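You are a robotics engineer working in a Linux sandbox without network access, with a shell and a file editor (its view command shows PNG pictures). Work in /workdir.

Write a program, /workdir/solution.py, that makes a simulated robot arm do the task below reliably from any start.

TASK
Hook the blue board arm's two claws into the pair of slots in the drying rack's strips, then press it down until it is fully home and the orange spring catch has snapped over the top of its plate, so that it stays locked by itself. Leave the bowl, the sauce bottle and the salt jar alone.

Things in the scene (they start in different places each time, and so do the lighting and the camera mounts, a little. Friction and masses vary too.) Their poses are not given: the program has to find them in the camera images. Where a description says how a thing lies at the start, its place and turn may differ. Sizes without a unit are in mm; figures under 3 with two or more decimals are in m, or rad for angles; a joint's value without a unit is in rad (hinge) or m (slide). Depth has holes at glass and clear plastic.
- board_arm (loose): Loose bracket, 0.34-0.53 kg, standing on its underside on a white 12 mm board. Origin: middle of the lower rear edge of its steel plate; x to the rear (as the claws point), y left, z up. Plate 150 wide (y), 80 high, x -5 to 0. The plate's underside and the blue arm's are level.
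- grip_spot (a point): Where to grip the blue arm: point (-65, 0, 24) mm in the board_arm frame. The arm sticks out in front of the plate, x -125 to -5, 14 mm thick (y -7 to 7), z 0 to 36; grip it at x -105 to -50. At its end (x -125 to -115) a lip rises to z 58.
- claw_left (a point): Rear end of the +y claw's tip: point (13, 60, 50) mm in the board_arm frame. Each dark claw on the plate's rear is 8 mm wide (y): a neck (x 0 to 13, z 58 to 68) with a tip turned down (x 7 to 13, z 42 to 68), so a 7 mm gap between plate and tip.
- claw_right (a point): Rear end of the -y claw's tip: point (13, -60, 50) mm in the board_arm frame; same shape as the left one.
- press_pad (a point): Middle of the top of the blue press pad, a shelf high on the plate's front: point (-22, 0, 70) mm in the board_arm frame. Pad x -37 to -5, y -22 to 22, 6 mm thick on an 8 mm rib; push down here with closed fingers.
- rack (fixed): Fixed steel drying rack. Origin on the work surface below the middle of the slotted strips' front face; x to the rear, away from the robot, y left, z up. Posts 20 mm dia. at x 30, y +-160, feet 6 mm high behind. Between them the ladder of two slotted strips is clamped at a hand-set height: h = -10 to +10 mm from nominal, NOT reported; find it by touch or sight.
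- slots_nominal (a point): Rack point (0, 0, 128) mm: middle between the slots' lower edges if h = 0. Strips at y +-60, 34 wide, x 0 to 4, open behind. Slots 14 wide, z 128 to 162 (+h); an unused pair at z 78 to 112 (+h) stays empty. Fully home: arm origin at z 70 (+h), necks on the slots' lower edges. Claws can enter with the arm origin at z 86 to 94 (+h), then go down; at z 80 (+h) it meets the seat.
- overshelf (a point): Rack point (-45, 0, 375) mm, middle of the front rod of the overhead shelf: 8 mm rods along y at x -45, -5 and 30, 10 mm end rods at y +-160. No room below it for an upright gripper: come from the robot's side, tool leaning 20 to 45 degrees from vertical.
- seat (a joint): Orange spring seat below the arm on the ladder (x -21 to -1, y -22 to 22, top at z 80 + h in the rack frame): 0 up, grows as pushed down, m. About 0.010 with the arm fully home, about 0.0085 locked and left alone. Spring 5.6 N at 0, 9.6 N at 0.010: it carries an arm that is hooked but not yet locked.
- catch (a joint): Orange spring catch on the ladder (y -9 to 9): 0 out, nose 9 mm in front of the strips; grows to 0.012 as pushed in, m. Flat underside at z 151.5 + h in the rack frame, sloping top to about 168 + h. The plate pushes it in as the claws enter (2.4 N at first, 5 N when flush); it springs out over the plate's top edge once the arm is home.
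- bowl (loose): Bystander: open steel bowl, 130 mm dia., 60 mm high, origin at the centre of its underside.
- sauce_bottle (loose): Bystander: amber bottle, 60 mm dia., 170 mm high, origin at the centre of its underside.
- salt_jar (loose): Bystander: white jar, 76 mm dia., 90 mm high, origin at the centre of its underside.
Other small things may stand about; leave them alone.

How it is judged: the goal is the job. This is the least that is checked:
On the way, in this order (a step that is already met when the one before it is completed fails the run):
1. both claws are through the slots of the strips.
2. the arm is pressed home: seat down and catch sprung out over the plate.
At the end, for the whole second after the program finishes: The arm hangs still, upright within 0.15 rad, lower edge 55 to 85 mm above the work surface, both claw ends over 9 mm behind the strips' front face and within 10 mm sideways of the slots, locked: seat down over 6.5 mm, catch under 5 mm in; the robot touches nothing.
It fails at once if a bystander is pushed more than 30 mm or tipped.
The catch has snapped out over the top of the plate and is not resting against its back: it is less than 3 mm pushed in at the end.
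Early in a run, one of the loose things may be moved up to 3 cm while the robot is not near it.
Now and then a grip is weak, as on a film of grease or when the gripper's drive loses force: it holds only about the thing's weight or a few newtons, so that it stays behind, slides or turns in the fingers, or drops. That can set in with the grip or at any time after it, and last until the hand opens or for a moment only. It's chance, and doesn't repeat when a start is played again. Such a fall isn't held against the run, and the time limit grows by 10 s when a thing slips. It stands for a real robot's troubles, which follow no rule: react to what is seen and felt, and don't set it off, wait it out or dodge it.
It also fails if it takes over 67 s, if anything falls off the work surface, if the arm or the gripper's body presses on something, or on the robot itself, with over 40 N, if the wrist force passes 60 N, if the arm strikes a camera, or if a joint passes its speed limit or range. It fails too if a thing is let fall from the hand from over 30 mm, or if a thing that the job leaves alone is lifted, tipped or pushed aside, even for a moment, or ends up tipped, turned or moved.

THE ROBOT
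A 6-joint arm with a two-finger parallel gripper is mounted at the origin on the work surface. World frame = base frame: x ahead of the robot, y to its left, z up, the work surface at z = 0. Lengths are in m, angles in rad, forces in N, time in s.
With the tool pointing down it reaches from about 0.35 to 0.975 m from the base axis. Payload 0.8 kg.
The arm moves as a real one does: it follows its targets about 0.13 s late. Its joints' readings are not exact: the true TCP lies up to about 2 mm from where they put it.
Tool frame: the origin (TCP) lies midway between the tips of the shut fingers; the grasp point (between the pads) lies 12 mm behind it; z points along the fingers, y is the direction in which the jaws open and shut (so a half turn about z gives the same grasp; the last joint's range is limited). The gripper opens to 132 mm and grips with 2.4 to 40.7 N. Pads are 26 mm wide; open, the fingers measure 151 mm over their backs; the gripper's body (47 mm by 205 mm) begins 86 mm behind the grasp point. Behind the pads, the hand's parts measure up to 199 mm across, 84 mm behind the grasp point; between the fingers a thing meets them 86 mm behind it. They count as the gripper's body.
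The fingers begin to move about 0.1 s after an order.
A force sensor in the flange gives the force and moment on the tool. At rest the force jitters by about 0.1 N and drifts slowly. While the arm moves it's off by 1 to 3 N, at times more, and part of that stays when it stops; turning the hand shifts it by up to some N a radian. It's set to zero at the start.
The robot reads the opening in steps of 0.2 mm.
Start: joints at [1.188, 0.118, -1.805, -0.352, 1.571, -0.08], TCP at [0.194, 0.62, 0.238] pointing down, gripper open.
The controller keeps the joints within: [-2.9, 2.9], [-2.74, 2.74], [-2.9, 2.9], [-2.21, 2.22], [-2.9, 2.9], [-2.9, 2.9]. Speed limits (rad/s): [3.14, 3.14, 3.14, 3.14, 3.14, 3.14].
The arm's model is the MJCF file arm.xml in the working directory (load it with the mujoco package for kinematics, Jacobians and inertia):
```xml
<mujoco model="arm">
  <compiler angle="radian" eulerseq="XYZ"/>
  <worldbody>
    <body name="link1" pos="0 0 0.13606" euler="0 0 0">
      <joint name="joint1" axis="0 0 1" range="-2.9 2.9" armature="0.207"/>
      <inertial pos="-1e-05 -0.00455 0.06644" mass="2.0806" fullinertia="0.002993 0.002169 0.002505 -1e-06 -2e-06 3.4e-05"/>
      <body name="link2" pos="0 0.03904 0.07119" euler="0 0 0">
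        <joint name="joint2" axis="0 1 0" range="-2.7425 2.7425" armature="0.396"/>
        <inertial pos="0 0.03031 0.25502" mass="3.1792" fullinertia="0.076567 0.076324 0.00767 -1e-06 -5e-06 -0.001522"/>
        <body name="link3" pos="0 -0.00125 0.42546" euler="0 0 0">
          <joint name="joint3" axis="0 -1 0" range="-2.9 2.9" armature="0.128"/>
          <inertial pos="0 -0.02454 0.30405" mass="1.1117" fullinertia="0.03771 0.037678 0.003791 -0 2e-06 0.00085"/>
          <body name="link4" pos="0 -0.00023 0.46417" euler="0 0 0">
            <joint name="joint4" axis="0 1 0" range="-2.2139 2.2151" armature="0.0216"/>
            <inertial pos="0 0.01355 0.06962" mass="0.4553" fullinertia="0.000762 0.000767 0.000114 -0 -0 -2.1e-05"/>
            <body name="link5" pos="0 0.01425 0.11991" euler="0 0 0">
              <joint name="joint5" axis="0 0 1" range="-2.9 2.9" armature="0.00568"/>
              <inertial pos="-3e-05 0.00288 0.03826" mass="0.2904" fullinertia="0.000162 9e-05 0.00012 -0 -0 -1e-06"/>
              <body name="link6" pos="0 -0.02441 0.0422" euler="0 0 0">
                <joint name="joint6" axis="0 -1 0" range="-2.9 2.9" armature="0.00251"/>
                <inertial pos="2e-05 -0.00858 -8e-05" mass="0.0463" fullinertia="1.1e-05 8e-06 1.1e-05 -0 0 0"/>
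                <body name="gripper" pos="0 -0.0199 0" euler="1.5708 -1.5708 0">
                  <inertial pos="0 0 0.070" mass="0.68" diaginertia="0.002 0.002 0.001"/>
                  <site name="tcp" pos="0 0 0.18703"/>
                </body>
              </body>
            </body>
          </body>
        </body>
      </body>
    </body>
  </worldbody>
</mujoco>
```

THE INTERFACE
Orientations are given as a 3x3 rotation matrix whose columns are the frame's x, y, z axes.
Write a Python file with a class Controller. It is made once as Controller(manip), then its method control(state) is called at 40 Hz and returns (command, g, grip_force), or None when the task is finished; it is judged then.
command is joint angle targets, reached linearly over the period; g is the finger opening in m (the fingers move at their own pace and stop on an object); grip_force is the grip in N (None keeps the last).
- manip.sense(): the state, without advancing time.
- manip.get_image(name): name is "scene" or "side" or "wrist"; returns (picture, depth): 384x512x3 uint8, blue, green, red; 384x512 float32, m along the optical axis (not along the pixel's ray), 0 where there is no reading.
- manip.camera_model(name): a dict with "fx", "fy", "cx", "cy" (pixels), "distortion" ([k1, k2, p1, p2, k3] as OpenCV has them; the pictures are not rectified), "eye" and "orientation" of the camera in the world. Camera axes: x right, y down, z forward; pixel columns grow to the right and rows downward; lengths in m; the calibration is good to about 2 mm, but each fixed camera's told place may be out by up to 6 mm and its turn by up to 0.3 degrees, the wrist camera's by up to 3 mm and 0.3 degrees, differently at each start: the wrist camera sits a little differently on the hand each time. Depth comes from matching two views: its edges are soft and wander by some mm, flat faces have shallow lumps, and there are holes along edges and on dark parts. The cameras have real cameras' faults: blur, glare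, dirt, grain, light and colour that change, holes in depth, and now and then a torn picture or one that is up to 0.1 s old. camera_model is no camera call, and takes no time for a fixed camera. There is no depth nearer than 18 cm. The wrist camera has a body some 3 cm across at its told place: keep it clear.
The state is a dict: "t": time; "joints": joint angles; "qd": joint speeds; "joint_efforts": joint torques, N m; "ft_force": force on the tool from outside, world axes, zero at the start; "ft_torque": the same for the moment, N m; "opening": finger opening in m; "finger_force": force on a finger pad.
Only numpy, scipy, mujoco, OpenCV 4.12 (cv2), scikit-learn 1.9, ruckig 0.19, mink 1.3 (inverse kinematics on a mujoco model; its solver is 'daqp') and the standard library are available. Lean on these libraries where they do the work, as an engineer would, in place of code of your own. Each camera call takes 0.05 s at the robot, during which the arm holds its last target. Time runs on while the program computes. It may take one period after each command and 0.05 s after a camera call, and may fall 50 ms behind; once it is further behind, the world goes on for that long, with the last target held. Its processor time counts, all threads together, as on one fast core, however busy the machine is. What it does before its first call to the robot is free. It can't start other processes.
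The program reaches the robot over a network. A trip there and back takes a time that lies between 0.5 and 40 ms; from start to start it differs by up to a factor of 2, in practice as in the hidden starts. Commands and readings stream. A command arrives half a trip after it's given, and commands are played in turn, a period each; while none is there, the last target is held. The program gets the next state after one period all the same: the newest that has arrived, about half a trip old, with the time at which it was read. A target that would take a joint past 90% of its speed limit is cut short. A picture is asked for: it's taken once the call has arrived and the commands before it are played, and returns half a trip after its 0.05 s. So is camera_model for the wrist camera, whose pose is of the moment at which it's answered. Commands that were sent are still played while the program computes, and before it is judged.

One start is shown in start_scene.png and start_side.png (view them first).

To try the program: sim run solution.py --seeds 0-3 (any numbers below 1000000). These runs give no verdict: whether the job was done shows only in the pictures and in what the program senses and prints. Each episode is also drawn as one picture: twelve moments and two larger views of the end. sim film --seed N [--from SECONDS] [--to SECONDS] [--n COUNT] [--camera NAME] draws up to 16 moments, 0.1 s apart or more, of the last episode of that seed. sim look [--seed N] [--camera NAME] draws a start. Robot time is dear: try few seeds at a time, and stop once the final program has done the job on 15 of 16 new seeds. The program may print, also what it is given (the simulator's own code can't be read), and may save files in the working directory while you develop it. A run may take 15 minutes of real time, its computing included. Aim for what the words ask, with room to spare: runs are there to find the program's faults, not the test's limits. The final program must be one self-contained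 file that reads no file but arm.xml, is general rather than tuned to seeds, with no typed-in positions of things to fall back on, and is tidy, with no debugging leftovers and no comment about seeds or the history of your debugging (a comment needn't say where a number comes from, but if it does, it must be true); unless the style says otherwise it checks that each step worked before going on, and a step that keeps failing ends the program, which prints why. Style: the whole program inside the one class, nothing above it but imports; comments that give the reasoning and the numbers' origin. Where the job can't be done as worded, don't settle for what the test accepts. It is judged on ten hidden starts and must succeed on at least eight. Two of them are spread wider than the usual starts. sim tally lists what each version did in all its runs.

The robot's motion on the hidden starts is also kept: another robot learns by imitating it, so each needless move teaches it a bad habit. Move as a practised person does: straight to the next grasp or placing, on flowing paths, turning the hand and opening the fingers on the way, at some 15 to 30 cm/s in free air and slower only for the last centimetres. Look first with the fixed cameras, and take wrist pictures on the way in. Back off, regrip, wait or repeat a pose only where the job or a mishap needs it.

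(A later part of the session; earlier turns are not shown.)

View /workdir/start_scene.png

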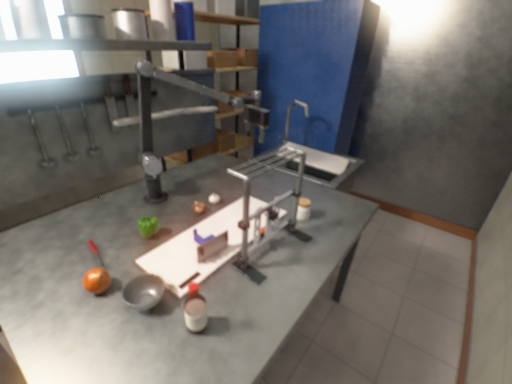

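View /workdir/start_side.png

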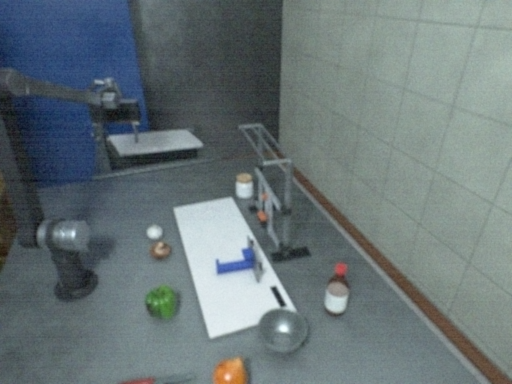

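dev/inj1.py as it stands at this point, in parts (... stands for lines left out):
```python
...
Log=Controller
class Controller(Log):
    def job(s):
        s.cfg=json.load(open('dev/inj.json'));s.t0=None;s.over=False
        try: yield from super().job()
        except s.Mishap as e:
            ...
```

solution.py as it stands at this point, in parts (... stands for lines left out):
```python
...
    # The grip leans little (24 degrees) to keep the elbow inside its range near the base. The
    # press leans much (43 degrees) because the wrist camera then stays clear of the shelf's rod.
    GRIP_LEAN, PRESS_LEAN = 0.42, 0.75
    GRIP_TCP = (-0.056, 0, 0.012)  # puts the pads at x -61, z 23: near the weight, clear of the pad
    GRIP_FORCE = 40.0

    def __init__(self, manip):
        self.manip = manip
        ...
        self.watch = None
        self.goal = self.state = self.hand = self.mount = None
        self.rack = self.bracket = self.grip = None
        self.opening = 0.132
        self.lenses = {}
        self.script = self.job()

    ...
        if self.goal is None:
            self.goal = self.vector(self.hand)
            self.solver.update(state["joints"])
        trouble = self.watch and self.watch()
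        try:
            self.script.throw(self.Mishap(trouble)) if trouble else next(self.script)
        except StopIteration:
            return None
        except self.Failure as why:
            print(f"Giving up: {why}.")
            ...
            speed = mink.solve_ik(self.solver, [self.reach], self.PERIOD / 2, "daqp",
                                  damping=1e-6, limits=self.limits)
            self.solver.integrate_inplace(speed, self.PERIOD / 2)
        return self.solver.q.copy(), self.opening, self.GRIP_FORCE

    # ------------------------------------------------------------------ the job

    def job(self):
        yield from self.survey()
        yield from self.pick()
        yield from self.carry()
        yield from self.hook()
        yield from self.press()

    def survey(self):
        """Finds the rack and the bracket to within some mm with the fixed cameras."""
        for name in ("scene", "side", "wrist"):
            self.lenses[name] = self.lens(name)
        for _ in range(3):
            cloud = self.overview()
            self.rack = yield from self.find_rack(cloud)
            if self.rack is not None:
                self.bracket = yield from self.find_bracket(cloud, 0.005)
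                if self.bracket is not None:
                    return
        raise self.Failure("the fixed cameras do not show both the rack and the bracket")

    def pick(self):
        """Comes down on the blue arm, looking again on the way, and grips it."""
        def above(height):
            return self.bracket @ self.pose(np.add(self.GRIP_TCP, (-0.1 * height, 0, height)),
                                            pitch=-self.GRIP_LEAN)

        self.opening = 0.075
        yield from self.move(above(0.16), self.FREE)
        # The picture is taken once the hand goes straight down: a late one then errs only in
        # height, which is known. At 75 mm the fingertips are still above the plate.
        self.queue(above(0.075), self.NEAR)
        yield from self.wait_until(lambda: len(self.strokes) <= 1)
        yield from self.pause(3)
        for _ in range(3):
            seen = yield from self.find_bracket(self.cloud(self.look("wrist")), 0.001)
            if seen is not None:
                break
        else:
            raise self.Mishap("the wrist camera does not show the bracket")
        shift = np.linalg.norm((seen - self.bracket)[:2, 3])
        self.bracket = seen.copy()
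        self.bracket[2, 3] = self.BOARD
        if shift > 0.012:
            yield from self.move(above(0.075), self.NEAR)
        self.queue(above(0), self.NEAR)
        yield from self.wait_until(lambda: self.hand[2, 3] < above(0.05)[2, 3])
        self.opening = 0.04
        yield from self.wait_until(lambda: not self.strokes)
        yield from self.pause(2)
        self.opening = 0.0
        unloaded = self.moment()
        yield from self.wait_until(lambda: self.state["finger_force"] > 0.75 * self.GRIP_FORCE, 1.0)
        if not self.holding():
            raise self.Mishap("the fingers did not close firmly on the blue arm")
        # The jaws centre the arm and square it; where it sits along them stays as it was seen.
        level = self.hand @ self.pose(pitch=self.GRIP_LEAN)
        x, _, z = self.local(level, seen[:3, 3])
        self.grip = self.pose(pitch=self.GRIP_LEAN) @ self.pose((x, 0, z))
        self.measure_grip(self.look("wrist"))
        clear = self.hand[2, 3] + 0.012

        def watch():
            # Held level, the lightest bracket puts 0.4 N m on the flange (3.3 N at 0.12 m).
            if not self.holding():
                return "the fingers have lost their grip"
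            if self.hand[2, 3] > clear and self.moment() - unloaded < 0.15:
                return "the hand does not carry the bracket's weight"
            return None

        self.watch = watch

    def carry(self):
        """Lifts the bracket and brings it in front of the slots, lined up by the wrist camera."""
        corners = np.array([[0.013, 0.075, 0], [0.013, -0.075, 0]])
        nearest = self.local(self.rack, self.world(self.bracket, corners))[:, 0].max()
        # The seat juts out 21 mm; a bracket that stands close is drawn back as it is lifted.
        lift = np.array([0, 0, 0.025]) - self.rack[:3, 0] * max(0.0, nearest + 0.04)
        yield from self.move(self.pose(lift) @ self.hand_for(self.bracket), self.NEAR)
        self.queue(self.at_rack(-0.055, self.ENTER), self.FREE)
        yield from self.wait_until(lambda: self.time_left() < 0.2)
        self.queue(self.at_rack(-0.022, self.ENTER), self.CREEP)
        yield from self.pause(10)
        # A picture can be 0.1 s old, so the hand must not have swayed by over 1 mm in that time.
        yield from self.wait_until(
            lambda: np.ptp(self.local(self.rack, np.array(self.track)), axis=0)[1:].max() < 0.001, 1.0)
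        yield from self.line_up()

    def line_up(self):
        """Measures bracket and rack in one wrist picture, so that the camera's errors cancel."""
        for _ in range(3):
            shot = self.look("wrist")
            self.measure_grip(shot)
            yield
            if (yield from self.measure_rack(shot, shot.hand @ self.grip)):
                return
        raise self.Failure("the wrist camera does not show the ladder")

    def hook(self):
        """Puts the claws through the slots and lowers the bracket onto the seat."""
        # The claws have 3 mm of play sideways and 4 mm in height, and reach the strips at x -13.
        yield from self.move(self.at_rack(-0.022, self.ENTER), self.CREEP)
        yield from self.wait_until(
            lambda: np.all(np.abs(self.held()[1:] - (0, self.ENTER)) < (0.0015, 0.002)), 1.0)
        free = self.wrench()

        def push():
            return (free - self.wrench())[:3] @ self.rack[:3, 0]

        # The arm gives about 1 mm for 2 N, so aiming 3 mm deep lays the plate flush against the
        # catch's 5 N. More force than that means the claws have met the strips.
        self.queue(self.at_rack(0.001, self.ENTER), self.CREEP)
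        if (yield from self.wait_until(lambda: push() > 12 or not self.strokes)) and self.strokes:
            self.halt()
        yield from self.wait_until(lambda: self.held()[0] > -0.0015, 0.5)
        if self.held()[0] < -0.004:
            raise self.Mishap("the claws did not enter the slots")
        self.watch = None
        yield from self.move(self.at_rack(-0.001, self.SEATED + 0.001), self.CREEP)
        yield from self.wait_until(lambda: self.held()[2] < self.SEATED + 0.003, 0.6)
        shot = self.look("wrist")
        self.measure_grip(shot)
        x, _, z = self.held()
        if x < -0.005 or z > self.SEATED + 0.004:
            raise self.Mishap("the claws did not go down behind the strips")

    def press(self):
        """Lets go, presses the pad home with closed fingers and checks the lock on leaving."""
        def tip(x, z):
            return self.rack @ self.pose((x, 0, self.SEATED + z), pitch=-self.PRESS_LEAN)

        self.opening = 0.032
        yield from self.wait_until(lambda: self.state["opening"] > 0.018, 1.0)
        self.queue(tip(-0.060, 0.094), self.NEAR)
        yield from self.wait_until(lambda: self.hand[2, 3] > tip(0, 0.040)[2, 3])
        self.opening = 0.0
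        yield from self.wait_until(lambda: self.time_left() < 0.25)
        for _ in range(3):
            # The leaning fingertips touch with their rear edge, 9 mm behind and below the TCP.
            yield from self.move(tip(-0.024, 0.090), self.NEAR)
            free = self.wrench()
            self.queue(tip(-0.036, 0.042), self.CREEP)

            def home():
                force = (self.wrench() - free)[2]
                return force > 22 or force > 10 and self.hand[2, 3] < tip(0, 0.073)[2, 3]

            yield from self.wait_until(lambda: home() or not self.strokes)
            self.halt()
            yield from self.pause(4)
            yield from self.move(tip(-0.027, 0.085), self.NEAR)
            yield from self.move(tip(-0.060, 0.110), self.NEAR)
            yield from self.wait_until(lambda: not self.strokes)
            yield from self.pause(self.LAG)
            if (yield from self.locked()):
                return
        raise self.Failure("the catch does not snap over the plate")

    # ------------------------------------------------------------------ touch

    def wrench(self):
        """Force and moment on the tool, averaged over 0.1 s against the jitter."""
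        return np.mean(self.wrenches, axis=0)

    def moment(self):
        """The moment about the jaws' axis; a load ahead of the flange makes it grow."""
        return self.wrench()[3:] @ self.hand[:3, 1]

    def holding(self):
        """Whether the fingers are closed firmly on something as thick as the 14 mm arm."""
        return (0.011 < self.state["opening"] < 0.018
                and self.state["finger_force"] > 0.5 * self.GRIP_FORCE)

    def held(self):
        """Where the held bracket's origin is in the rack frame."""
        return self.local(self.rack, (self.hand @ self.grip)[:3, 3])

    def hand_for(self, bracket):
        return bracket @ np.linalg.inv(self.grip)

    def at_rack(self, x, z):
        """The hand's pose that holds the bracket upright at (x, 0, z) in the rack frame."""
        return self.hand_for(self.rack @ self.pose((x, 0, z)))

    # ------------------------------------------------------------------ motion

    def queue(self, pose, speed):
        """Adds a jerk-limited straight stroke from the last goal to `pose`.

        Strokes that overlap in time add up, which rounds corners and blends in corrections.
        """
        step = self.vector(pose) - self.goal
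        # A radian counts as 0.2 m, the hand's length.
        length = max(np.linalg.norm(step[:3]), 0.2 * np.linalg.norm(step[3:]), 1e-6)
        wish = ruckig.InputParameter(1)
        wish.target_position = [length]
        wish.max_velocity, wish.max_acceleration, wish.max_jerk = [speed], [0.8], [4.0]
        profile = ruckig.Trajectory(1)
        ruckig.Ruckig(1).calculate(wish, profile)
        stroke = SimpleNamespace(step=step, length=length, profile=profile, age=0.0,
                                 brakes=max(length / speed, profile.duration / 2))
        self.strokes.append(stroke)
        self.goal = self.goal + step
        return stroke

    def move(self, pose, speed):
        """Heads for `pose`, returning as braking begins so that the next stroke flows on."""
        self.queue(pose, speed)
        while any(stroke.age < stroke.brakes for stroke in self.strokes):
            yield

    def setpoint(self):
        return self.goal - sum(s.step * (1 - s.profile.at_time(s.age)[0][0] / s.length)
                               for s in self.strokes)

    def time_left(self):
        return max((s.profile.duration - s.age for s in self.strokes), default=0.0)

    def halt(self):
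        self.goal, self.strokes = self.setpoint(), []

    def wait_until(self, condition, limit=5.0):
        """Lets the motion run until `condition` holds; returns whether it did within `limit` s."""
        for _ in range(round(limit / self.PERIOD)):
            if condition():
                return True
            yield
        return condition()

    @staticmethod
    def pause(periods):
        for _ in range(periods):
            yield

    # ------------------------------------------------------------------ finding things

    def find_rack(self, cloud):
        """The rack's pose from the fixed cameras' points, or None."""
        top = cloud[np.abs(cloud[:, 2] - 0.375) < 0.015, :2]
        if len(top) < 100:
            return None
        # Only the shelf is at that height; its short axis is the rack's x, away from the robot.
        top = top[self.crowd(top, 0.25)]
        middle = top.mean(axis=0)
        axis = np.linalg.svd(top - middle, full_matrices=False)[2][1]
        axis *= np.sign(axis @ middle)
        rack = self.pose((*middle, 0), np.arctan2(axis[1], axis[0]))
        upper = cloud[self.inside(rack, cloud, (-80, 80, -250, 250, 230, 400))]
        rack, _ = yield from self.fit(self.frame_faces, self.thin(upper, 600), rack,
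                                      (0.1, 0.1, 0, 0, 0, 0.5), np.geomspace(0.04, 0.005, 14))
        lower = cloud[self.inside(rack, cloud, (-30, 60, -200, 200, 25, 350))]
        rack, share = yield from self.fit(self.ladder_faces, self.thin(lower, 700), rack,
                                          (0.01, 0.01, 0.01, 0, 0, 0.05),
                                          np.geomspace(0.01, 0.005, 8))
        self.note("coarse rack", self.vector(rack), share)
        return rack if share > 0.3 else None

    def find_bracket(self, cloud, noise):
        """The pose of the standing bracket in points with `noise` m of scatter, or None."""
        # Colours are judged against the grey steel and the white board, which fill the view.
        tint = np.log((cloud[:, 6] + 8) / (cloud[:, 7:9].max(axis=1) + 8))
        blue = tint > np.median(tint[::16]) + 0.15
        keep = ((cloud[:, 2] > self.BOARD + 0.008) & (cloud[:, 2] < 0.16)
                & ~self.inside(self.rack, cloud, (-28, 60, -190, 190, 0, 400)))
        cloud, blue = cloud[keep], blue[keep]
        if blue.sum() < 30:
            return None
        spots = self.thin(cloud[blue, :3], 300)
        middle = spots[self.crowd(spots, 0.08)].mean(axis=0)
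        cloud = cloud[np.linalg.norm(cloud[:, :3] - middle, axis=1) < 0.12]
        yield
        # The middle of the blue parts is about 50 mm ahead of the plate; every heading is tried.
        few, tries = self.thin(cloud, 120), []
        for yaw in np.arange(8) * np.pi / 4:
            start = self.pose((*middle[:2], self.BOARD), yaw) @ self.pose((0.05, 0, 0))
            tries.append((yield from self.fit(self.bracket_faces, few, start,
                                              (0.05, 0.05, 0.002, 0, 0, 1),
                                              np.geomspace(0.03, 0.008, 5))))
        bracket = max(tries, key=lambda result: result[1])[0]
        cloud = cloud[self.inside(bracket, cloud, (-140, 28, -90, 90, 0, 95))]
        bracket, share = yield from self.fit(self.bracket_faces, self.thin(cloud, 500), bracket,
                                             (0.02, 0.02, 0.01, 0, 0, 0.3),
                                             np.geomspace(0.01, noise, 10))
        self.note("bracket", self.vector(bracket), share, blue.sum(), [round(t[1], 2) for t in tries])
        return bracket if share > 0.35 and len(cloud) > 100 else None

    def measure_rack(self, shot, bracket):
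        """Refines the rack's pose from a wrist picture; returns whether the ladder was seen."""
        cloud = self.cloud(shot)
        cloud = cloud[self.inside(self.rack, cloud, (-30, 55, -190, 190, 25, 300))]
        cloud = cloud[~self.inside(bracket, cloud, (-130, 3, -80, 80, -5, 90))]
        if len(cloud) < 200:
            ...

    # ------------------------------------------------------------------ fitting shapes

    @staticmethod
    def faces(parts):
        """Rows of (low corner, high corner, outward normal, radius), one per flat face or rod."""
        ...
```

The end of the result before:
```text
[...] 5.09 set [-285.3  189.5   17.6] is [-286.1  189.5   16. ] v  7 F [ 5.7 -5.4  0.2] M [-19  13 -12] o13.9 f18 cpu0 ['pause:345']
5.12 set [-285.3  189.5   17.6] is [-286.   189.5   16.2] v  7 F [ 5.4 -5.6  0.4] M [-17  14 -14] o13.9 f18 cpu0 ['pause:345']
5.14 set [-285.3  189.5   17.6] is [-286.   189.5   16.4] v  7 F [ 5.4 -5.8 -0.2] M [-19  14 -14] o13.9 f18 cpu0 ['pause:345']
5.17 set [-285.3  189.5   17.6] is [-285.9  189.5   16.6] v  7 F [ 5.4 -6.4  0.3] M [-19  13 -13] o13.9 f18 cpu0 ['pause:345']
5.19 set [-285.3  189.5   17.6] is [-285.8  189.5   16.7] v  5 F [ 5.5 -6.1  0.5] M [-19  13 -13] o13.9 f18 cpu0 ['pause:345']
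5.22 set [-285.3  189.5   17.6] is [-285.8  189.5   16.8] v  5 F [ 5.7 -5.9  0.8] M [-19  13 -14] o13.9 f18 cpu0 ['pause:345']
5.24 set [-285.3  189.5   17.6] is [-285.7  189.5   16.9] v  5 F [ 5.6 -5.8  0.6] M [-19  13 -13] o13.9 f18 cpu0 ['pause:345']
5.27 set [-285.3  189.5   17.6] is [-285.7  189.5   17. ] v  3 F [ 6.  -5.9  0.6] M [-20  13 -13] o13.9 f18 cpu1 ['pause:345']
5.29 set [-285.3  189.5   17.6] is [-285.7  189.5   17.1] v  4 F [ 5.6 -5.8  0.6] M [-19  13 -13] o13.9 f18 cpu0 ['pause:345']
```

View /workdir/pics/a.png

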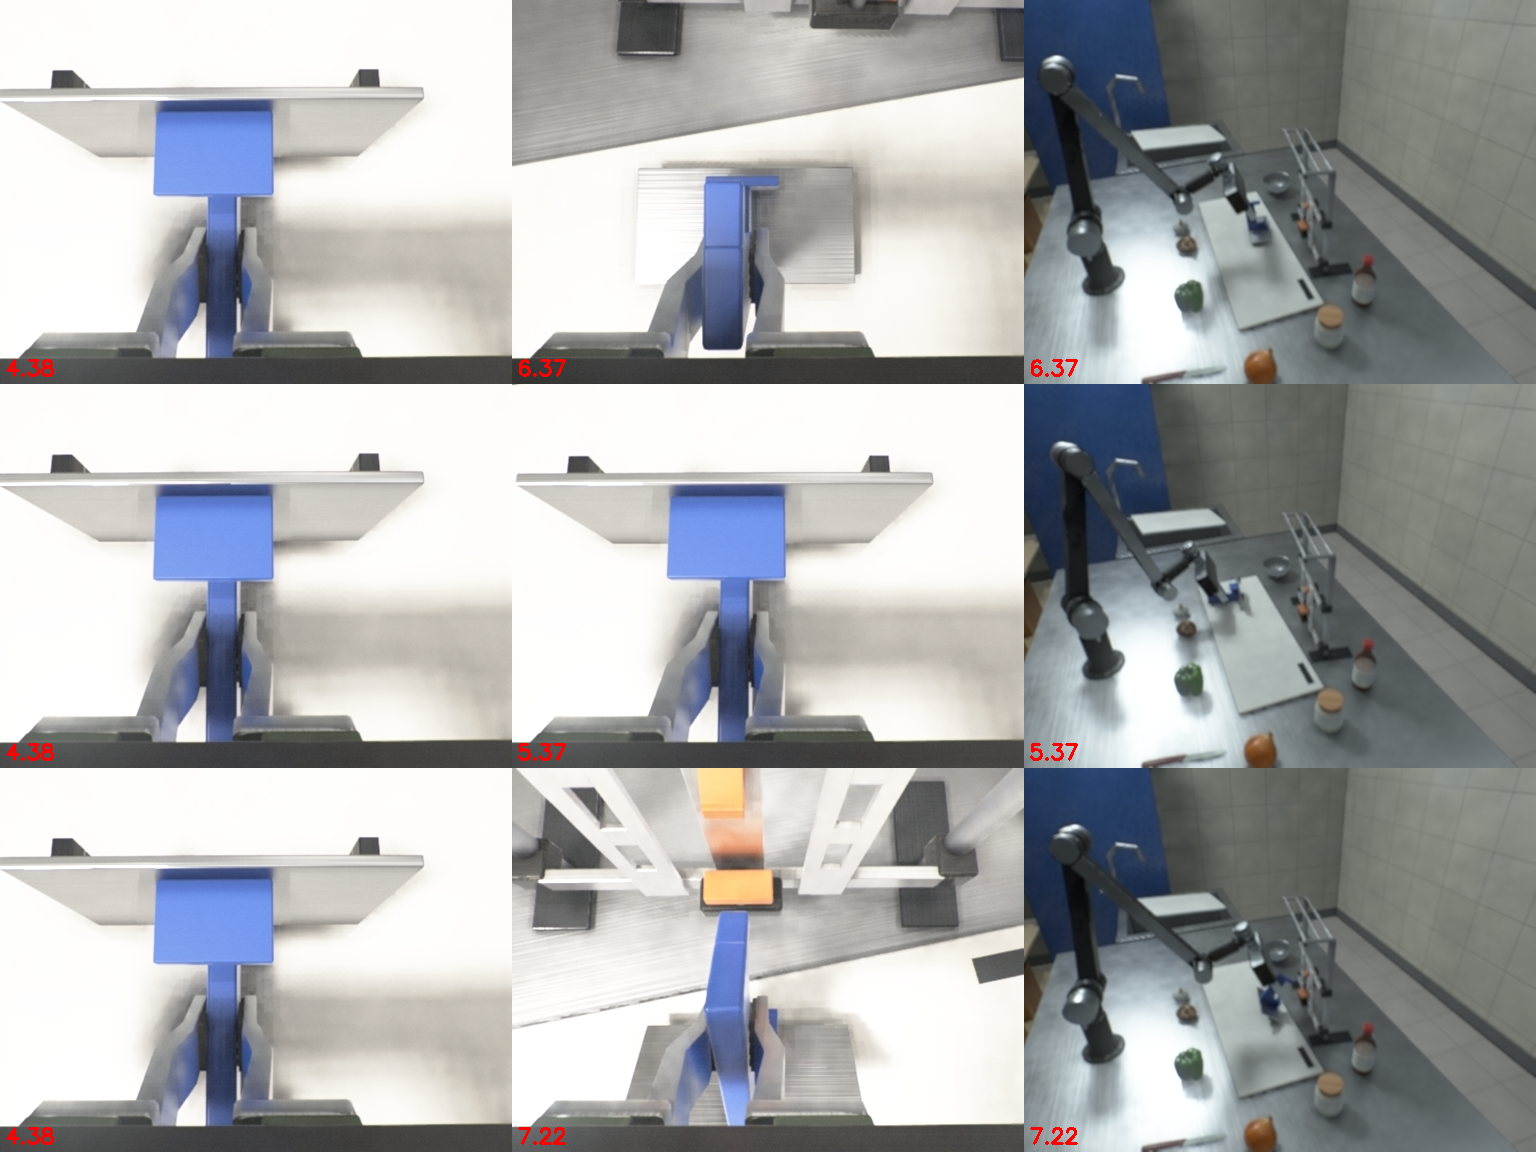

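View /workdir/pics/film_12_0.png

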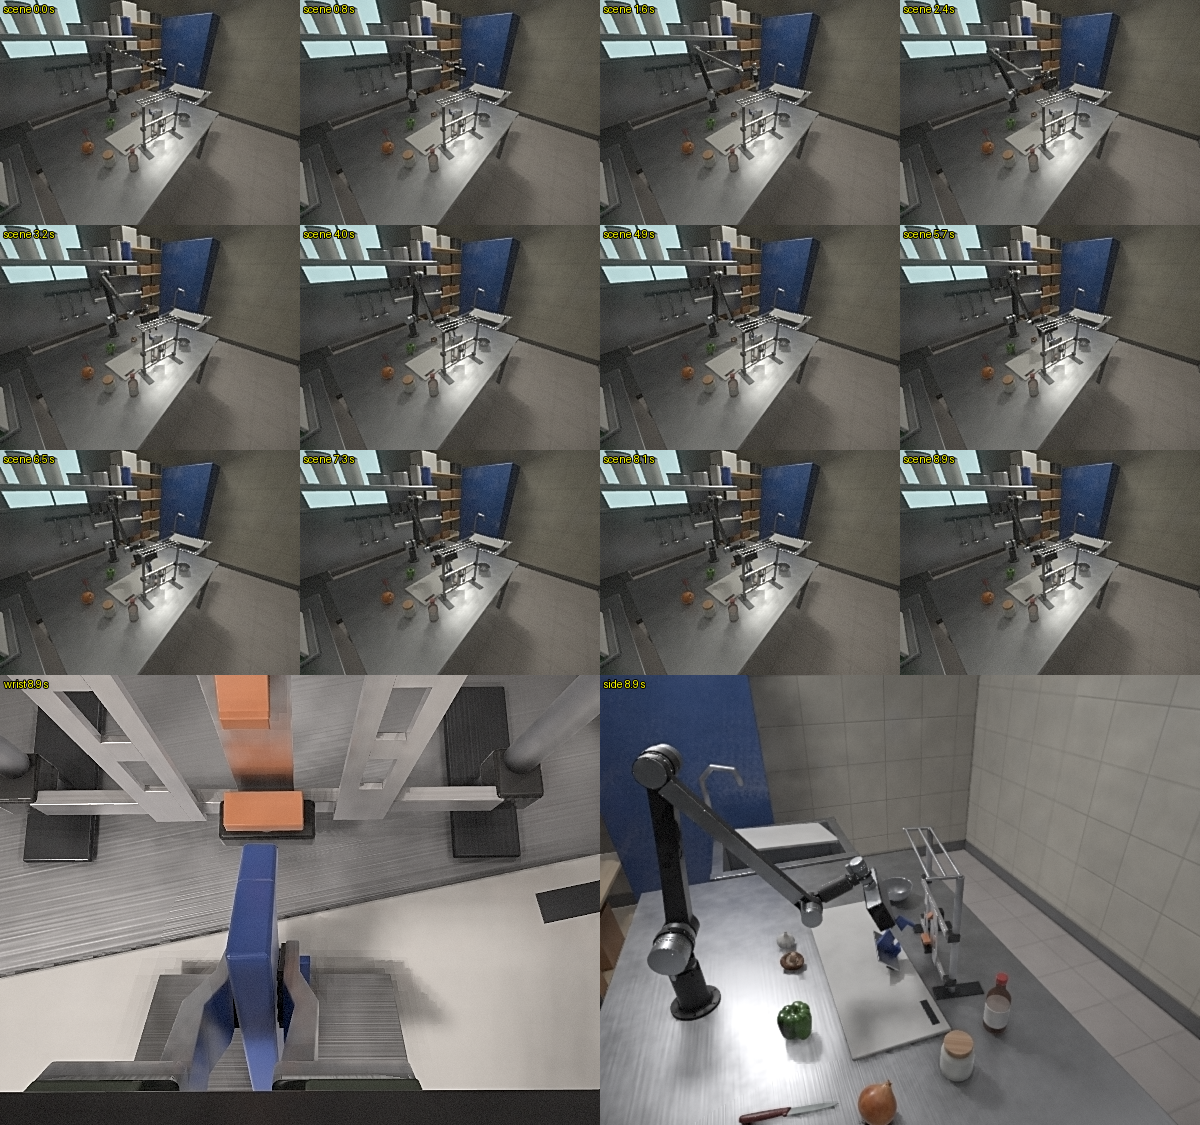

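```bash
cd /workdir; python - <<'E'
s=open('solution.py').read()
def rep(a,b):
    global s
    assert s.count(a)==1,a
    s=s.replace(a,b)
def between(a,b,new):
    global s
    i=s.index(a);j=s.index(b,i);s=s[:i]+new+s[j:]
between("    def job(self):","    # ------------------------------------------------------------------ touch",'''    def job(self):
        yield from self.survey()
        take = self.fetch
        for _ in range(6):
            try:
                yield from take()
                if self.watch:  # else the bracket turned out to hang on the rack already
                    yield from self.carry()
                    yield from self.hook()
                yield from self.press()
                return
            except self.Mishap as why:
                print(f"{self.state['t']:.1f} s: {why}.")
                self.watch, take = None, self.recover
                self.halt()
        raise self.Failure("six tries have all gone wrong")

    def survey(self):
        """Finds the rack and the bracket to within some mm with the fixed cameras."""
        for name in ("scene", "side", "wrist"):
            self.lenses[name] = self.lens(name)
        for _ in range(4):
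            cloud = self.overview()
            self.rack = yield from self.find_rack(cloud)
            if self.rack is not None and (yield from self.find_bracket(cloud, 0.005)):
                return
        raise self.Failure("the fixed cameras do not show both the rack and the bracket")

    def fetch(self):
        """Comes down on the blue arm, looking again on the way in case it was moved, and grips."""
        self.opening = self.OPEN
        yield from self.move(self.above(0.16), self.FREE)
        # The picture is taken once the hand goes straight down: a late one then errs only in
        # height, which the board gives anyway. At 75 mm the fingertips still clear the arm's lip.
        self.queue(self.above(0.075), self.NEAR)
        yield from self.wait_until(lambda: len(self.strokes) <= 1)
        yield from self.pause(4)
        if not (yield from self.find_bracket(self.cloud(self.look("wrist")), 0.001)):
            raise self.Mishap("the bracket is not where the fixed cameras saw it")
        self.bracket[2, 3] = self.BOARD
        yield from self.descend()
        yield from self.take_hold()

    def above(self, height):
        """The hand's pose `height` above its grasp; it stands more upright on a toppled bracket."""
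        _, _, _, yaw, pitch, _ = self.vector(self.bracket)
        lean = np.interp(height, (0, 0.12), (max(self.GRIP_LEAN - pitch, 0), self.GRIP_LEAN))
        pads = self.pose(self.world(self.bracket, np.array(self.GRIP_SPOT)), yaw)
        # Starting a little further back keeps the fingers away from the press pad.
        return pads @ self.pose((-0.1 * height, 0, height), pitch=-lean) @ self.pose((0, 0, -0.012))

    def descend(self):
        """Brings the open fingers down to either side of the blue arm."""
        if np.linalg.norm(self.above(0.075)[:2, 3] - self.goal[:2]) > 0.012:
            yield from self.move(self.above(0.075), self.NEAR)
        self.queue(self.above(0), self.NEAR)
        yield from self.wait_until(lambda: self.hand[2, 3] < self.above(0.05)[2, 3])
        self.opening = 0.04
        yield from self.wait_until(lambda: not self.strokes)
        yield from self.pause(2)

    def close(self):
        self.opening, self.squeeze = 0.0, self.FIRM
        yield from self.wait_until(lambda: self.state["finger_force"] > 0.75 * self.FIRM, 0.7)
        if not self.holding():
            raise self.Mishap("the fingers did not close firmly on the blue arm")

    def take_hold(self):
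        """Grips the standing bracket, sees how it sits, and from then on watches for slips."""
        unloaded = self.moment()
        # The jaws centre the arm and square it; its pitch and its place along them stay as seen.
        level = self.pose(self.hand[:3, 3], self.vector(self.hand)[3])
        x, _, z, _, pitch, _ = self.vector(np.linalg.inv(level) @ self.bracket)
        self.grip = np.linalg.inv(self.hand) @ level @ self.pose((x, 0, z), pitch=pitch)
        yield from self.close()
        if not self.measure_grip(self.look("wrist")):
            raise self.Mishap("the bracket is not seen in the fingers")
        lifted = self.hand[2, 3] + 0.012

        def watch():
            if not self.holding():
                return "the fingers have lost their grip"
            # Held level, the lightest bracket puts 0.4 N m on the flange (3.3 N at 0.12 m).
            if self.hand[2, 3] > lifted and self.moment() - unloaded < 0.15:
                return "the hand does not carry the bracket level"
            return None

        self.watch = watch

    def carry(self):
        """Lifts the bracket and swings it to 55 mm in front of the slots."""
        bracket = self.hand @ self.grip
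        corners = self.world(bracket, np.array([[0.013, 0.075, 0], [0.013, -0.075, 0]]))
        nearest = self.local(self.rack, corners)[:, 0].max()
        # The seat juts out 21 mm; a bracket that stands close is drawn back as it is lifted.
        lift = np.array([0, 0, 0.025]) - self.rack[:3, 0] * max(0.0, nearest + 0.04)
        yield from self.move(self.pose(lift) @ self.pose_of(self.goal), self.NEAR)
        self.queue(self.at_rack(-0.055, self.ENTER), self.FREE)

    def hook(self):
        """Hangs the bracket on the strips; if the claws miss, backs out and lines up anew."""
        for attempt in range(3):
            yield from self.line_up()
            if (yield from self.insert(0.002 * attempt)):
                return
            print(f"{self.state['t']:.1f} s: the claws are not hooked; backing out.")
            yield from self.move(self.at_rack(self.held()[0] - 0.001, self.ENTER), self.CREEP)
            yield from self.pause(self.LAG)
            self.queue(self.at_rack(-0.055, self.ENTER), self.NEAR)
        yield from self.wait_until(lambda: not self.strokes)
        raise self.Mishap("the claws keep missing the slots")

    def line_up(self):
        """Aims the claws at the slots while creeping up to 9 mm short of the strips.

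        Bracket and rack are measured in the same wrist picture, so the camera's errors cancel.
        """
        yield from self.wait_until(lambda: self.time_left() < 0.2)
        self.queue(self.at_rack(-0.022, self.ENTER), self.CREEP)
        yield from self.pause(10)
        # A picture can be 0.1 s old, so the hand must not have swayed over 1 mm in that time.
        yield from self.wait_until(
            lambda: np.ptp(self.local(self.rack, np.array(self.track))[:, 1:], axis=0).max() < 0.001,
            1.0)
        for _ in range(3):
            shot = self.look("wrist")
            if not self.measure_grip(shot):
                trouble = "the bracket has moved in the fingers"
            elif not (yield from self.measure_rack(shot, shot.hand @ self.grip)):
                trouble = "the wrist camera does not show the ladder"
            else:
                break
        else:
            raise self.Mishap(trouble)
        yield from self.move(self.at_rack(-0.022, self.ENTER), self.CREEP)
        # The claws have 3 mm of play sideways and 4 mm in height; half of it is allowed here.
        yield from self.wait_until(
            lambda: np.all(np.abs(self.held()[1:] - (0, self.ENTER)) < (0.0015, 0.002)), 1.0)

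    def insert(self, deeper):
        """Puts the claws through the slots and lowers them; returns whether they are hooked."""
        # From here on the rack takes part of the load, so a picture has to tell of a slip.
        self.watch = None
        free = self.wrench()
        # The catch resists with 5 N at most; far more means that the claws have met the strips.
        self.queue(self.at_rack(0.001 + deeper, self.ENTER), self.CREEP)
        yield from self.wait_until(
            lambda: (free - self.wrench())[:3] @ self.rack[:3, 0] > 12 or not self.strokes)
        self.halt()
        # The tips are behind the strips once the plate is within 3 mm of them.
        yield from self.wait_until(lambda: self.held()[0] > -0.002, 0.5)
        if self.held()[0] < -0.005:
            return False
        # The servos keep raising their force against anything solid, so the bracket is lowered
        # 1 mm clear of the strips and stops 1 mm above the seat.
        yield from self.move(self.at_rack(deeper - 0.001, self.SEATED + 0.001), self.CREEP)
        yield from self.wait_until(lambda: self.held()[2] < self.SEATED + 0.003, 0.6)
        shot = self.look("wrist")
        # A bracket that slipped this late has usually dropped onto the seat, which is as good.
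        if not self.measure_grip(shot, self.rack @ self.pose((-0.0015, 0, self.SEATED))):
            return False
        x, _, z = self.held()
        # The tips' lower ends are 6 mm below the slots' edges when seated.
        return x > -0.005 and z < self.SEATED + 0.004

    def pressing(self, x, z):
        """The hand's pose with the TCP at (x, 0, z) in the frame of the seated bracket."""
        return self.rack @ self.pose((x, 0, self.SEATED + z), pitch=-self.PRESS_LEAN)

    def press(self):
        """Lets go, presses the pad home with closed fingers and checks the lock on leaving."""
        self.opening = 0.032
        yield from self.wait_until(lambda: self.state["opening"] > 0.018, 1.0)
        self.queue(self.pressing(-0.060, 0.094), self.NEAR)
        yield from self.wait_until(lambda: self.hand[2, 3] > self.pressing(0, 0.040)[2, 3])
        self.opening = 0.0
        yield from self.wait_until(lambda: self.time_left() < 0.25)
        # Home takes 6 N more than the bracket's weight, plus friction; a repeat presses harder.
        for enough in (10, 16, 22):
            # The leaning fingertips touch with their rear edge, 10 mm behind and below the TCP.
            # Under load the arm gives forward, so the stroke slants back to spare the catch.
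            yield from self.move(self.pressing(-0.024, 0.090), self.NEAR)
            free = self.wrench()
            self.queue(self.pressing(-0.036, 0.042), self.CREEP)

            def home():
                force = (self.wrench() - free)[2]
                return force > 22 or force > enough and self.hand[2, 3] < self.pressing(0, 0.073)[2, 3]

            yield from self.wait_until(lambda: home() or not self.strokes)
            self.halt()
            yield from self.pause(4)
            yield from self.move(self.pressing(-0.027, 0.085), self.NEAR)
            yield from self.move(self.pressing(-0.060, 0.110), self.NEAR)
            yield from self.settle()
            for _ in range(2):
                shot = self.look("wrist")
                height = yield from self.hanging_height(shot)
                # Locked and left alone, the bracket is 1.5 mm above home; unlocked it is 10 mm.
                if height is not None and height < self.HOME + 0.004 and self.catch_out(shot):
                    print(f"{self.state['t']:.1f} s: hooked and locked.")
                    return
            if height is None:
                raise self.Mishap("the bracket is not seen on the rack")
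            print(f"{self.state['t']:.1f} s: not locked yet.")
        raise self.Failure("the catch does not snap over the plate")

    # ------------------------------------------------------------------ after a mishap

    def recover(self):
        """Gets a fresh grip on the upright bracket, unless it is found hanging on the rack.

        In a weak grip the heavy plate swings down. Set down from there, the bracket either
        stands or lies on its claws with the blue arm in the air, and is then stood up.
        """
        if np.linalg.norm(self.wrench()[:3]) > 0.5 * self.TOO_HARD:
            yield from self.move(self.hand, self.NEAR)
        for _ in range(3):
            standing = False
            if self.opening == 0 and self.state["opening"] > 0.008:
                standing = yield from self.set_down()
            self.opening = 0.03 if standing else self.OPEN
            yield from self.wait_until(lambda: self.state["opening"] > 0.022, 1.0)
            if standing:
                yield from self.take_hold()
                return
            if (yield from self.search()):
                return
            yield from self.descend()
            if abs(self.vector(self.bracket)[4]) < 0.2:
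                yield from self.take_hold()
                return
            yield from self.close()
            yield from self.move(self.pose((0, 0, 0.02)) @ self.pose_of(self.goal), self.NEAR)
        raise self.Failure("the bracket cannot be stood up")

    def set_down(self):
        """Puts the bracket on the board, however it hangs; returns whether it stands in the jaws."""
        floor = self.BOARD + self.GRIP_SPOT[2] - 0.012 * np.cos(self.GRIP_LEAN)
        x, y, _ = self.local(self.rack, self.goal[:3])
        if self.goal[2] > floor + 0.035:
            # High up, it is taken clear of the rack and turned back toward upright. A lean of
            # 0.62 keeps the wrist's lowest joint 0.13 m up, above the small things on the surface.
            spot = self.world(self.rack, np.array([min(x, -0.15), y, 0]))
            yaw = self.vector(self.rack)[3]
            yield from self.move(self.pose((*spot[:2], self.goal[2] + 0.005), yaw, -0.62), self.NEAR)
            yield from self.settle()
        free = self.wrench()
        self.queue(self.pose_of(np.r_[self.goal[:2], floor, self.goal[3:]]), 0.05)
        yield from self.wait_until(lambda: (self.wrench() - free)[2] > 4 or not self.strokes)
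        self.halt()
        # Once it touches, a light grip acts as a hinge. Going down and back, roughly along the
        # pads' arc about the plate's lower edge, turns the bracket upright on that edge.
        self.squeeze = self.LIGHT
        back = 0.8 * max(self.hand[2, 3] - floor, 0)
        end = self.pose((*self.goal[:2], floor), self.goal[3]) @ self.pose((-back, 0, 0))
        self.queue(end @ self.pose(pitch=-self.GRIP_LEAN), 0.05)
        yield from self.wait_until(lambda: (self.wrench() - free)[2] > 12 or not self.strokes)
        if self.strokes:
            self.halt()
            yield from self.move(self.hand, self.NEAR)
            return False
        yield from self.settle()
        shot = self.look("wrist")
        upright = self.pose(pitch=self.GRIP_LEAN) @ self.pose(np.negative(self.GRIP_SPOT))
        self.grip = self.pose((0, 0, 0.012)) @ upright
        if not self.measure_grip(shot):
            return False
        self.bracket = shot.hand @ self.grip
        return abs(self.vector(self.bracket)[4]) < 0.05

    def search(self):
        """Rises and looks for the bracket; returns True if it hangs on the rack."""
        x, y, _ = self.local(self.rack, self.goal[:3])
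        # 0.11 m from the strips the wrist camera passes in front of the shelf.
        spot = self.world(self.rack, np.array([min(x, -0.11), y, 0]))
        yield from self.move(self.pose((*spot[:2], 0.19), self.goal[3], -self.GRIP_LEAN), self.FREE)
        for _ in range(3):
            yield from self.settle()
            shot = self.look("wrist")
            if (yield from self.hanging_height(shot)) is not None:
                return True
            if (yield from self.find_bracket(self.cloud(shot), 0.001, fallen=True)):
                return False
            if (yield from self.find_bracket(self.overview(), 0.005, fallen=True)):
                yield from self.move(self.above(0.15), self.FREE)
        raise self.Failure("the bracket is not found, or lies in a way that cannot be gripped")

''')
between("    def find_bracket(","    def note(",'''    def find_bracket(self, cloud, noise, fallen=False):
        """Finds the loose bracket in points with `noise` m of scatter; returns whether it did."""
        # Colours are judged against the grey steel and the white board, which fill the view.
        tint = np.log((cloud[:, 6] + 8) / (cloud[:, 7:9].max(axis=1) + 8))
        blue = tint > np.median(tint[::16]) + 0.15
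        keep = ((cloud[:, 2] > self.BOARD + 0.008) & (cloud[:, 2] < (0.16 if fallen else 0.10))
                & ~self.inside(self.rack, cloud, (-28, 60, -190, 190, 0, 400)))
        cloud, blue = cloud[keep], blue[keep]
        if blue.sum() < 30:
            return False
        spots = self.thin(cloud[blue, :3], 300)
        middle = spots[self.crowd(spots, 0.08)].mean(axis=0)
        cloud = cloud[np.linalg.norm(cloud[:, :3] - middle, axis=1) < 0.12]
        # The blue parts' middle is near (-50, 0, 40) mm; every heading is tried about it.
        # Lying on its claws, the bracket is pitched by atan(42 / 13) = 1.27.
        few, tries = self.thin(cloud, 120), []
        tilt, pitches = (0.3, (0, 0.65, 1.27, 1.9)) if fallen else (0, (0,))
        for index, (yaw, pitch) in enumerate(itertools.product(np.arange(8) * np.pi / 4, pitches)):
            if index % 4 == 0:
                yield
            start = self.pose(middle, yaw, pitch) @ self.pose((0.05, 0, -0.04))
            tries.append((yield from self.fit(self.bracket_faces, few, start,
                                              (0.05, 0.05, 0.02, tilt, tilt, max(tilt, 0.5)),
                                              np.geomspace(0.03, 0.008, 6))))
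        bracket = max(tries, key=lambda result: result[1])[0]
        cloud = cloud[self.inside(bracket, cloud, (-140, 28, -90, 90, -10, 95))]
        bracket, share = yield from self.fit(self.bracket_faces, self.thin(cloud, 500), bracket,
                                             (0.02, 0.02, 0.02, tilt, tilt, 0.3),
                                             np.geomspace(0.01, noise, 10))
        self.note("bracket", self.vector(bracket), share, len(cloud), np.sort([t[1] for t in tries])[::-1][:6])
        # The jaws close level, so they can take the blue arm only if its sides are near upright.
        found = share > 0.3 and len(cloud) > 100 and abs(bracket[2, 1]) < 0.3
        if found:
            self.bracket = bracket
        return found

    def measure_rack(self, shot, bracket):
        """Refines the rack's pose from a wrist picture; returns whether the ladder was seen."""
        yield
        cloud = self.cloud(shot)
        cloud = cloud[self.inside(self.rack, cloud, (-30, 55, -190, 190, 25, 300))]
        cloud = cloud[~self.inside(bracket, cloud, (-130, 3, -80, 80, -5, 90))]
        if len(cloud) < 500:
            return False
        yield
        rack, share = yield from self.fit(self.ladder_faces, self.thin(cloud, 700), self.rack,
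                                          (0.01, 0.01, 0.01, 0, 0, 0.05),
                                          np.geomspace(0.008, 0.001, 14))
        self.note("rack", self.vector(rack), share, len(cloud))
        if share > 0.4:
            self.rack = rack
        return share > 0.4

    def measure_grip(self, shot, *guesses):
        """Refines where the bracket sits in the hand; returns whether it was seen there.

        It is too near for depth, so edges serve. They are found only from within 4 mm, so if
        need be the search starts again from the `guesses` and from further along the arm.
        """
        expected = shot.hand @ self.grip
        slid = [expected @ self.pose((x, 0, 0)) for x in (0.005, -0.005, 0.01, -0.01)]
        for start in (expected, *guesses, *slid):
            bracket, share = self.fit_outline(shot, start)
            self.note("grip", self.vector(self.pose(pitch=-self.GRIP_LEAN) @ np.linalg.inv(shot.hand) @ bracket), share,
                      self.local(self.rack, bracket[:3, 3]))
            if share > 0.65:
                self.grip = np.linalg.inv(shot.hand) @ bracket
                return True
        return False

    def hanging_height(self, shot):
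        """The height in the rack frame at which a wrist picture shows the bracket hang, or None."""
        expected = self.rack @ self.pose((-0.002, 0, (self.HOME + self.SEATED) / 2))
        yield from self.measure_rack(shot, expected)
        cloud = self.cloud(shot)
        cloud = cloud[self.inside(expected, cloud, (-130, -2, -80, 80, 10, 78))]
        bracket, share = yield from self.fit(self.bracket_faces, self.thin(cloud, 500), expected,
                                             (0.005, 0.002, 0.01, 0.02, 0.05, 0.02),
                                             np.geomspace(0.008, 0.001, 10))
        x, _, z = self.local(self.rack, bracket[:3, 3])
        self.note("hanging", self.vector(np.linalg.inv(self.rack) @ bracket), share, len(cloud))
        return z if share > 0.5 and len(cloud) > 300 and x > -0.005 else None

    def catch_out(self, shot):
        """Whether the orange nose is within 3 mm of its full 9 mm in front of the strips."""
        cloud = self.cloud(shot, 1)
        cloud = cloud[cloud[:, 8] > 1.3 * cloud[:, 6]]
        cloud = cloud[self.inside(self.rack, cloud, (-14, 6, -8, 8, 153, 170))]
        self.note("nose", len(cloud), len(cloud) and np.percentile(self.local(self.rack, cloud[:, :3])[:, 0], 5))
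        return len(cloud) > 20 and np.percentile(self.local(self.rack, cloud[:, :3])[:, 0], 5) < -0.006

''')
rep('''    GRIP_TCP = (-0.056, 0, 0.012)  # puts the pads at x -61, z 23: near the weight, clear of the pad
    GRIP_FORCE = 40.0
''','''    GRIP_SPOT = (-0.061, 0, 0.023)  # where the pads go: near the heavy plate, clear of the press pad
    OPEN = 0.075  # 30 mm to spare on either side of the blue arm
    FIRM, LIGHT = 40.0, 8.0  # grip forces: the gripper's most, and one that lets the bracket pivot
    TOO_HARD = 35.0  # N; no step needs this much, and the limits are 40 N and 60 N
''')
rep("self.opening = 0.132\n","self.opening, self.squeeze = 0.132, self.FIRM\n        self.strained = False\n")
rep("self.opening, self.GRIP_FORCE","self.opening, self.squeeze")
rep("0.5 * self.GRIP_FORCE","0.5 * self.FIRM")
rep("""        trouble = self.watch and self.watch()
""","""        trouble = self.watch and self.watch()
        was_strained, self.strained = self.strained, np.linalg.norm(self.wrench()[:3]) > self.TOO_HARD
        if self.strained and not was_strained:
            trouble = "the hand has run into something"
""")
rep("""    def hand_for(self, bracket):
        return bracket @ np.linalg.inv(self.grip)

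""","")
rep("return self.hand_for(self.rack @ self.pose((x, 0, z)))","return self.rack @ self.pose((x, 0, z)) @ np.linalg.inv(self.grip)")
rep("""    @staticmethod
    def pause(""","""    def settle(self):
        yield from self.wait_until(lambda: not self.strokes)
        yield from self.pause(self.LAG)

    @staticmethod
    def pause(""")
rep("        self.goal = self.goal + step\n        return stroke\n","        self.goal = self.goal + step\n")
open('solution.py','w').write(s)
E
cat > dev/inj1.py <<'E'
import os,json
Log=Controller
class Controller(Log):
    t0=None;over=False
    cfg=json.load(open('dev/inj.json'))
    def control(s,st):
        if s.t0 is not None and not s.over: st=dict(st,finger_force=40.,opening=st['opening'])
        return super().control(st)
    def inject(s,r):
        if s.grip is not None and r[1]==0 and s.state['opening']<.016 and s.t0 is None and eval(s.cfg['when'],dict(x=s.held()[0],z=s.held()[2],h=s.hand[2,3])): s.t0=s.state['t'];s.note('WEAK')
        if s.t0 is not None and (r[1]>0 or s.state['t']>s.t0+s.cfg['dur']): s.over=True
        return (r[0],s.cfg.get('g',r[1]),s.cfg['f']) if s.t0 is not None and not s.over else r
E
python dev/mk.py dev/inj1.py
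echo '{"when":"z>0.04","dur":99,"f":2.4}' > dev/inj.json; sim run dev/run.py --seeds 1;
echo '{"when":"x>-0.06 and z>0.08","dur":0.3,"f":4}' > dev/inj.json; sim run dev/run.py --seeds 2
```

```text
seed 1: ran (32.46 s, 0.12 s of it while the program computed)
  peaks (forces smoothed over 0.04 s; joint_speed as a share of its limit): {'wrist_N': 15.41, 'joint_speed': 0.37}
  printed:
    0.42 coarse rack [0.6893 0.0528 0.0044 0.1728 0.     0.    ] 0.5742
    0.49 bracket [ 0.5767 -0.0964  0.0081 -0.0664  0.     -0.    ] 0.5832 1179 [0.66   0.6555 0.6421 0.403  0.362  0.3176]
    4.08 bracket [ 0.5973 -0.0983  0.0114 -0.0477 -0.     -0.    ] 0.6929 2512 [0.9894 0.9883 0.9876 0.5164 0.4758 0.4711]
    5.73 grip [ 0.0547  0.0031 -0.0124  0.      0.0005  0.0014] 0.9197 [-0.1178 -0.1321  0.0076]
    6.67 WEAK
    6.8 s: the hand does not carry the bracket level.
    12.07 rack [ 0.685   0.0567  0.0062  0.1804  0.     -0.    ] 0.5827 2185
    12.07 hanging [ 0.0045 -0.0012  0.0732 -0.0058 -0.0111 -0.007 ] 0.7644 54
    12.30 bracket [ 0.5196 -0.0035  0.0115  0.1713  1.2727 -0.0359] 0.5795 1962 [0.9499 0.9206 0.8999 0.8815 0.8497 0.8381]
    18.27 grip [ 0.0544  0.0025 -0.0182  0.0034  0.0575 -0.0047] 0.7445 [-0.138  -0.0258  0.0005]
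    20.25 rack [ 0.6847  0.0569  0.0057  0.1817  0.     -0.    ] 0.5929 2343
    20.25 hanging [-0.0018 -0.0002  0.0755 -0.0014 -0.      0.    ] 0.0 0
    20.48 bracket [ 0.5497  0.006   0.0116  0.1828  0.0025 -0.0044] 0.6709 1268 [0.9049 0.7229 0.6978 0.6848 0.5365 0.5251]
    22.60 grip [ 0.0558  0.0024 -0.0227  0.0032 -0.0057 -0.0037] 0.6204 [-0.1411 -0.0254 -0.0035]
    22.60 grip [ 0.0553  0.0034 -0.0128 -0.0038  0.0002  0.0037] 0.9854 [-0.1417 -0.0244  0.0064]
    24.72 grip [ 0.055   0.0031 -0.0124 -0.0001  0.0043  0.0017] 0.8978 [-0.0297  0.001   0.0901]
    25.02 rack [ 0.6851  0.0578  0.0068  0.1822  0.     -0.    ] 0.7248 1662
    26.50 grip [ 0.0552  0.0032 -0.0126 -0.     -0.0012  0.001 ] 0.8905 [-0.0003 -0.0017  0.0818]
    31.10 rack [ 0.6852  0.0582  0.0065  0.1821 -0.     -0.    ] 0.686 7571
    31.12 hanging [-0.0001 -0.0008  0.0718 -0.0002 -0.0518 -0.0018] 0.7418 1990
    31.12 nose 741 -0.009
    31.1 s: hooked and locked.
    key 275220 end 31.125 mount [ 0.0744 -0.0155  0.1663 -1.5711 -0.0005  2.8767]
seed 1 drawn, picture: /workdir/pics/film_13_1.png
1 run
seed 2: ran (31.53 s, 0.23 s of it while the program computed)
  peaks (forces smoothed over 0.04 s; joint_speed as a share of its limit): {'wrist_N': 17.17, 'joint_speed': 0.67}
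  printed:
    0.41 coarse rack [ 0.6686 -0.0244 -0.0045 -0.1637  0.     -0.    ] 0.5479
    0.48 bracket [ 0.5687  0.0465  0.0134 -0.283   0.      0.    ] 0.3893 681 [0.5469 0.5191 0.3727 0.3558 0.3531 0.3291]
    3.55 bracket [ 0.5821  0.0512  0.0106 -0.3242 -0.     -0.    ] 0.666 2265 [0.9515 0.9515 0.608  0.5162 0.4215 0.4078]
    5.17 grip [ 0.0555  0.     -0.0122 -0.002  -0.0047 -0.0027] 0.8613 [-0.0977  0.0602  0.017 ]
    6.54 WEAK
    6.7 s: the hand does not carry the bracket level.
    10.27 rack [ 0.6695 -0.0268 -0.0072 -0.1654 -0.     -0.    ] 0.6575 4594
    10.27 hanging [-0.0034  0.0022  0.0776  0.0049 -0.0074 -0.    ] 0.5853 13
    10.49 bracket [ 0.4621  0.0115  0.0106 -0.1758  1.2768 -0.0147] 0.5888 1347 [0.946  0.9325 0.9189 0.9117 0.908  0.8989]
    17.79 rack [ 0.6698 -0.028  -0.007  -0.1653 -0.     -0.    ] 0.5718 2317
    17.79 hanging [-0.0024  0.0012  0.0749 -0.0001  0.      0.    ] 0.0 0
    18.02 bracket [ 0.5033  0.0091  0.0439 -0.2212  0.0461  0.0517] 0.2062 1088 [0.657  0.6144 0.5536 0.5418 0.5319 0.5287]
    18.48 bracket [ 0.5046  0.011   0.0129 -0.1981 -0.02   -0.0346] 0.4135 846 [0.5266 0.4957 0.4955 0.4229 0.422  0.343 ]
    19.72 rack [ 0.6695 -0.0261 -0.0078 -0.1647 -0.     -0.    ] 0.572 1320
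    19.72 hanging [-0.0014 -0.0019  0.0758 -0.0006  0.      0.    ] 0.0 0
    19.94 bracket [ 0.5033  0.0078  0.0103 -0.2145 -0.0032  0.0016] 0.6665 1628 [0.9162 0.6751 0.6427 0.6425 0.5473 0.5417]
    21.94 grip [ 0.0556  0.0005 -0.0105 -0.0001  0.0005 -0.0008] 0.9197 [-0.17    0.0057  0.0197]
    23.59 grip [ 0.0554  0.0002 -0.0109 -0.0005  0.0014 -0.0052] 0.9708 [-0.0488 -0.0014  0.0883]
    23.92 rack [ 0.6695 -0.0262 -0.0073 -0.1657 -0.     -0.    ] 0.6925 3076
    25.64 grip [ 0.0555  0.     -0.0101 -0.0003 -0.0062 -0.0071] 0.927 [-0.001   0.0024  0.0827]
    30.12 rack [ 0.6694 -0.0266 -0.0076 -0.1671 -0.     -0.    ] 0.6295 7684
    30.15 hanging [ 0.0002  0.0019  0.0716  0.0006 -0.0571  0.0017] 0.7433 1808
    30.15 nose 730 -0.0091
    30.1 s: hooked and locked.
    key 260219 end 30.15 mount [ 0.0745 -0.0155  0.1667 -1.5711 -0.0006  2.8775]
seed 2 drawn, picture: /workdir/pics/film_14_2.png
1 run
```

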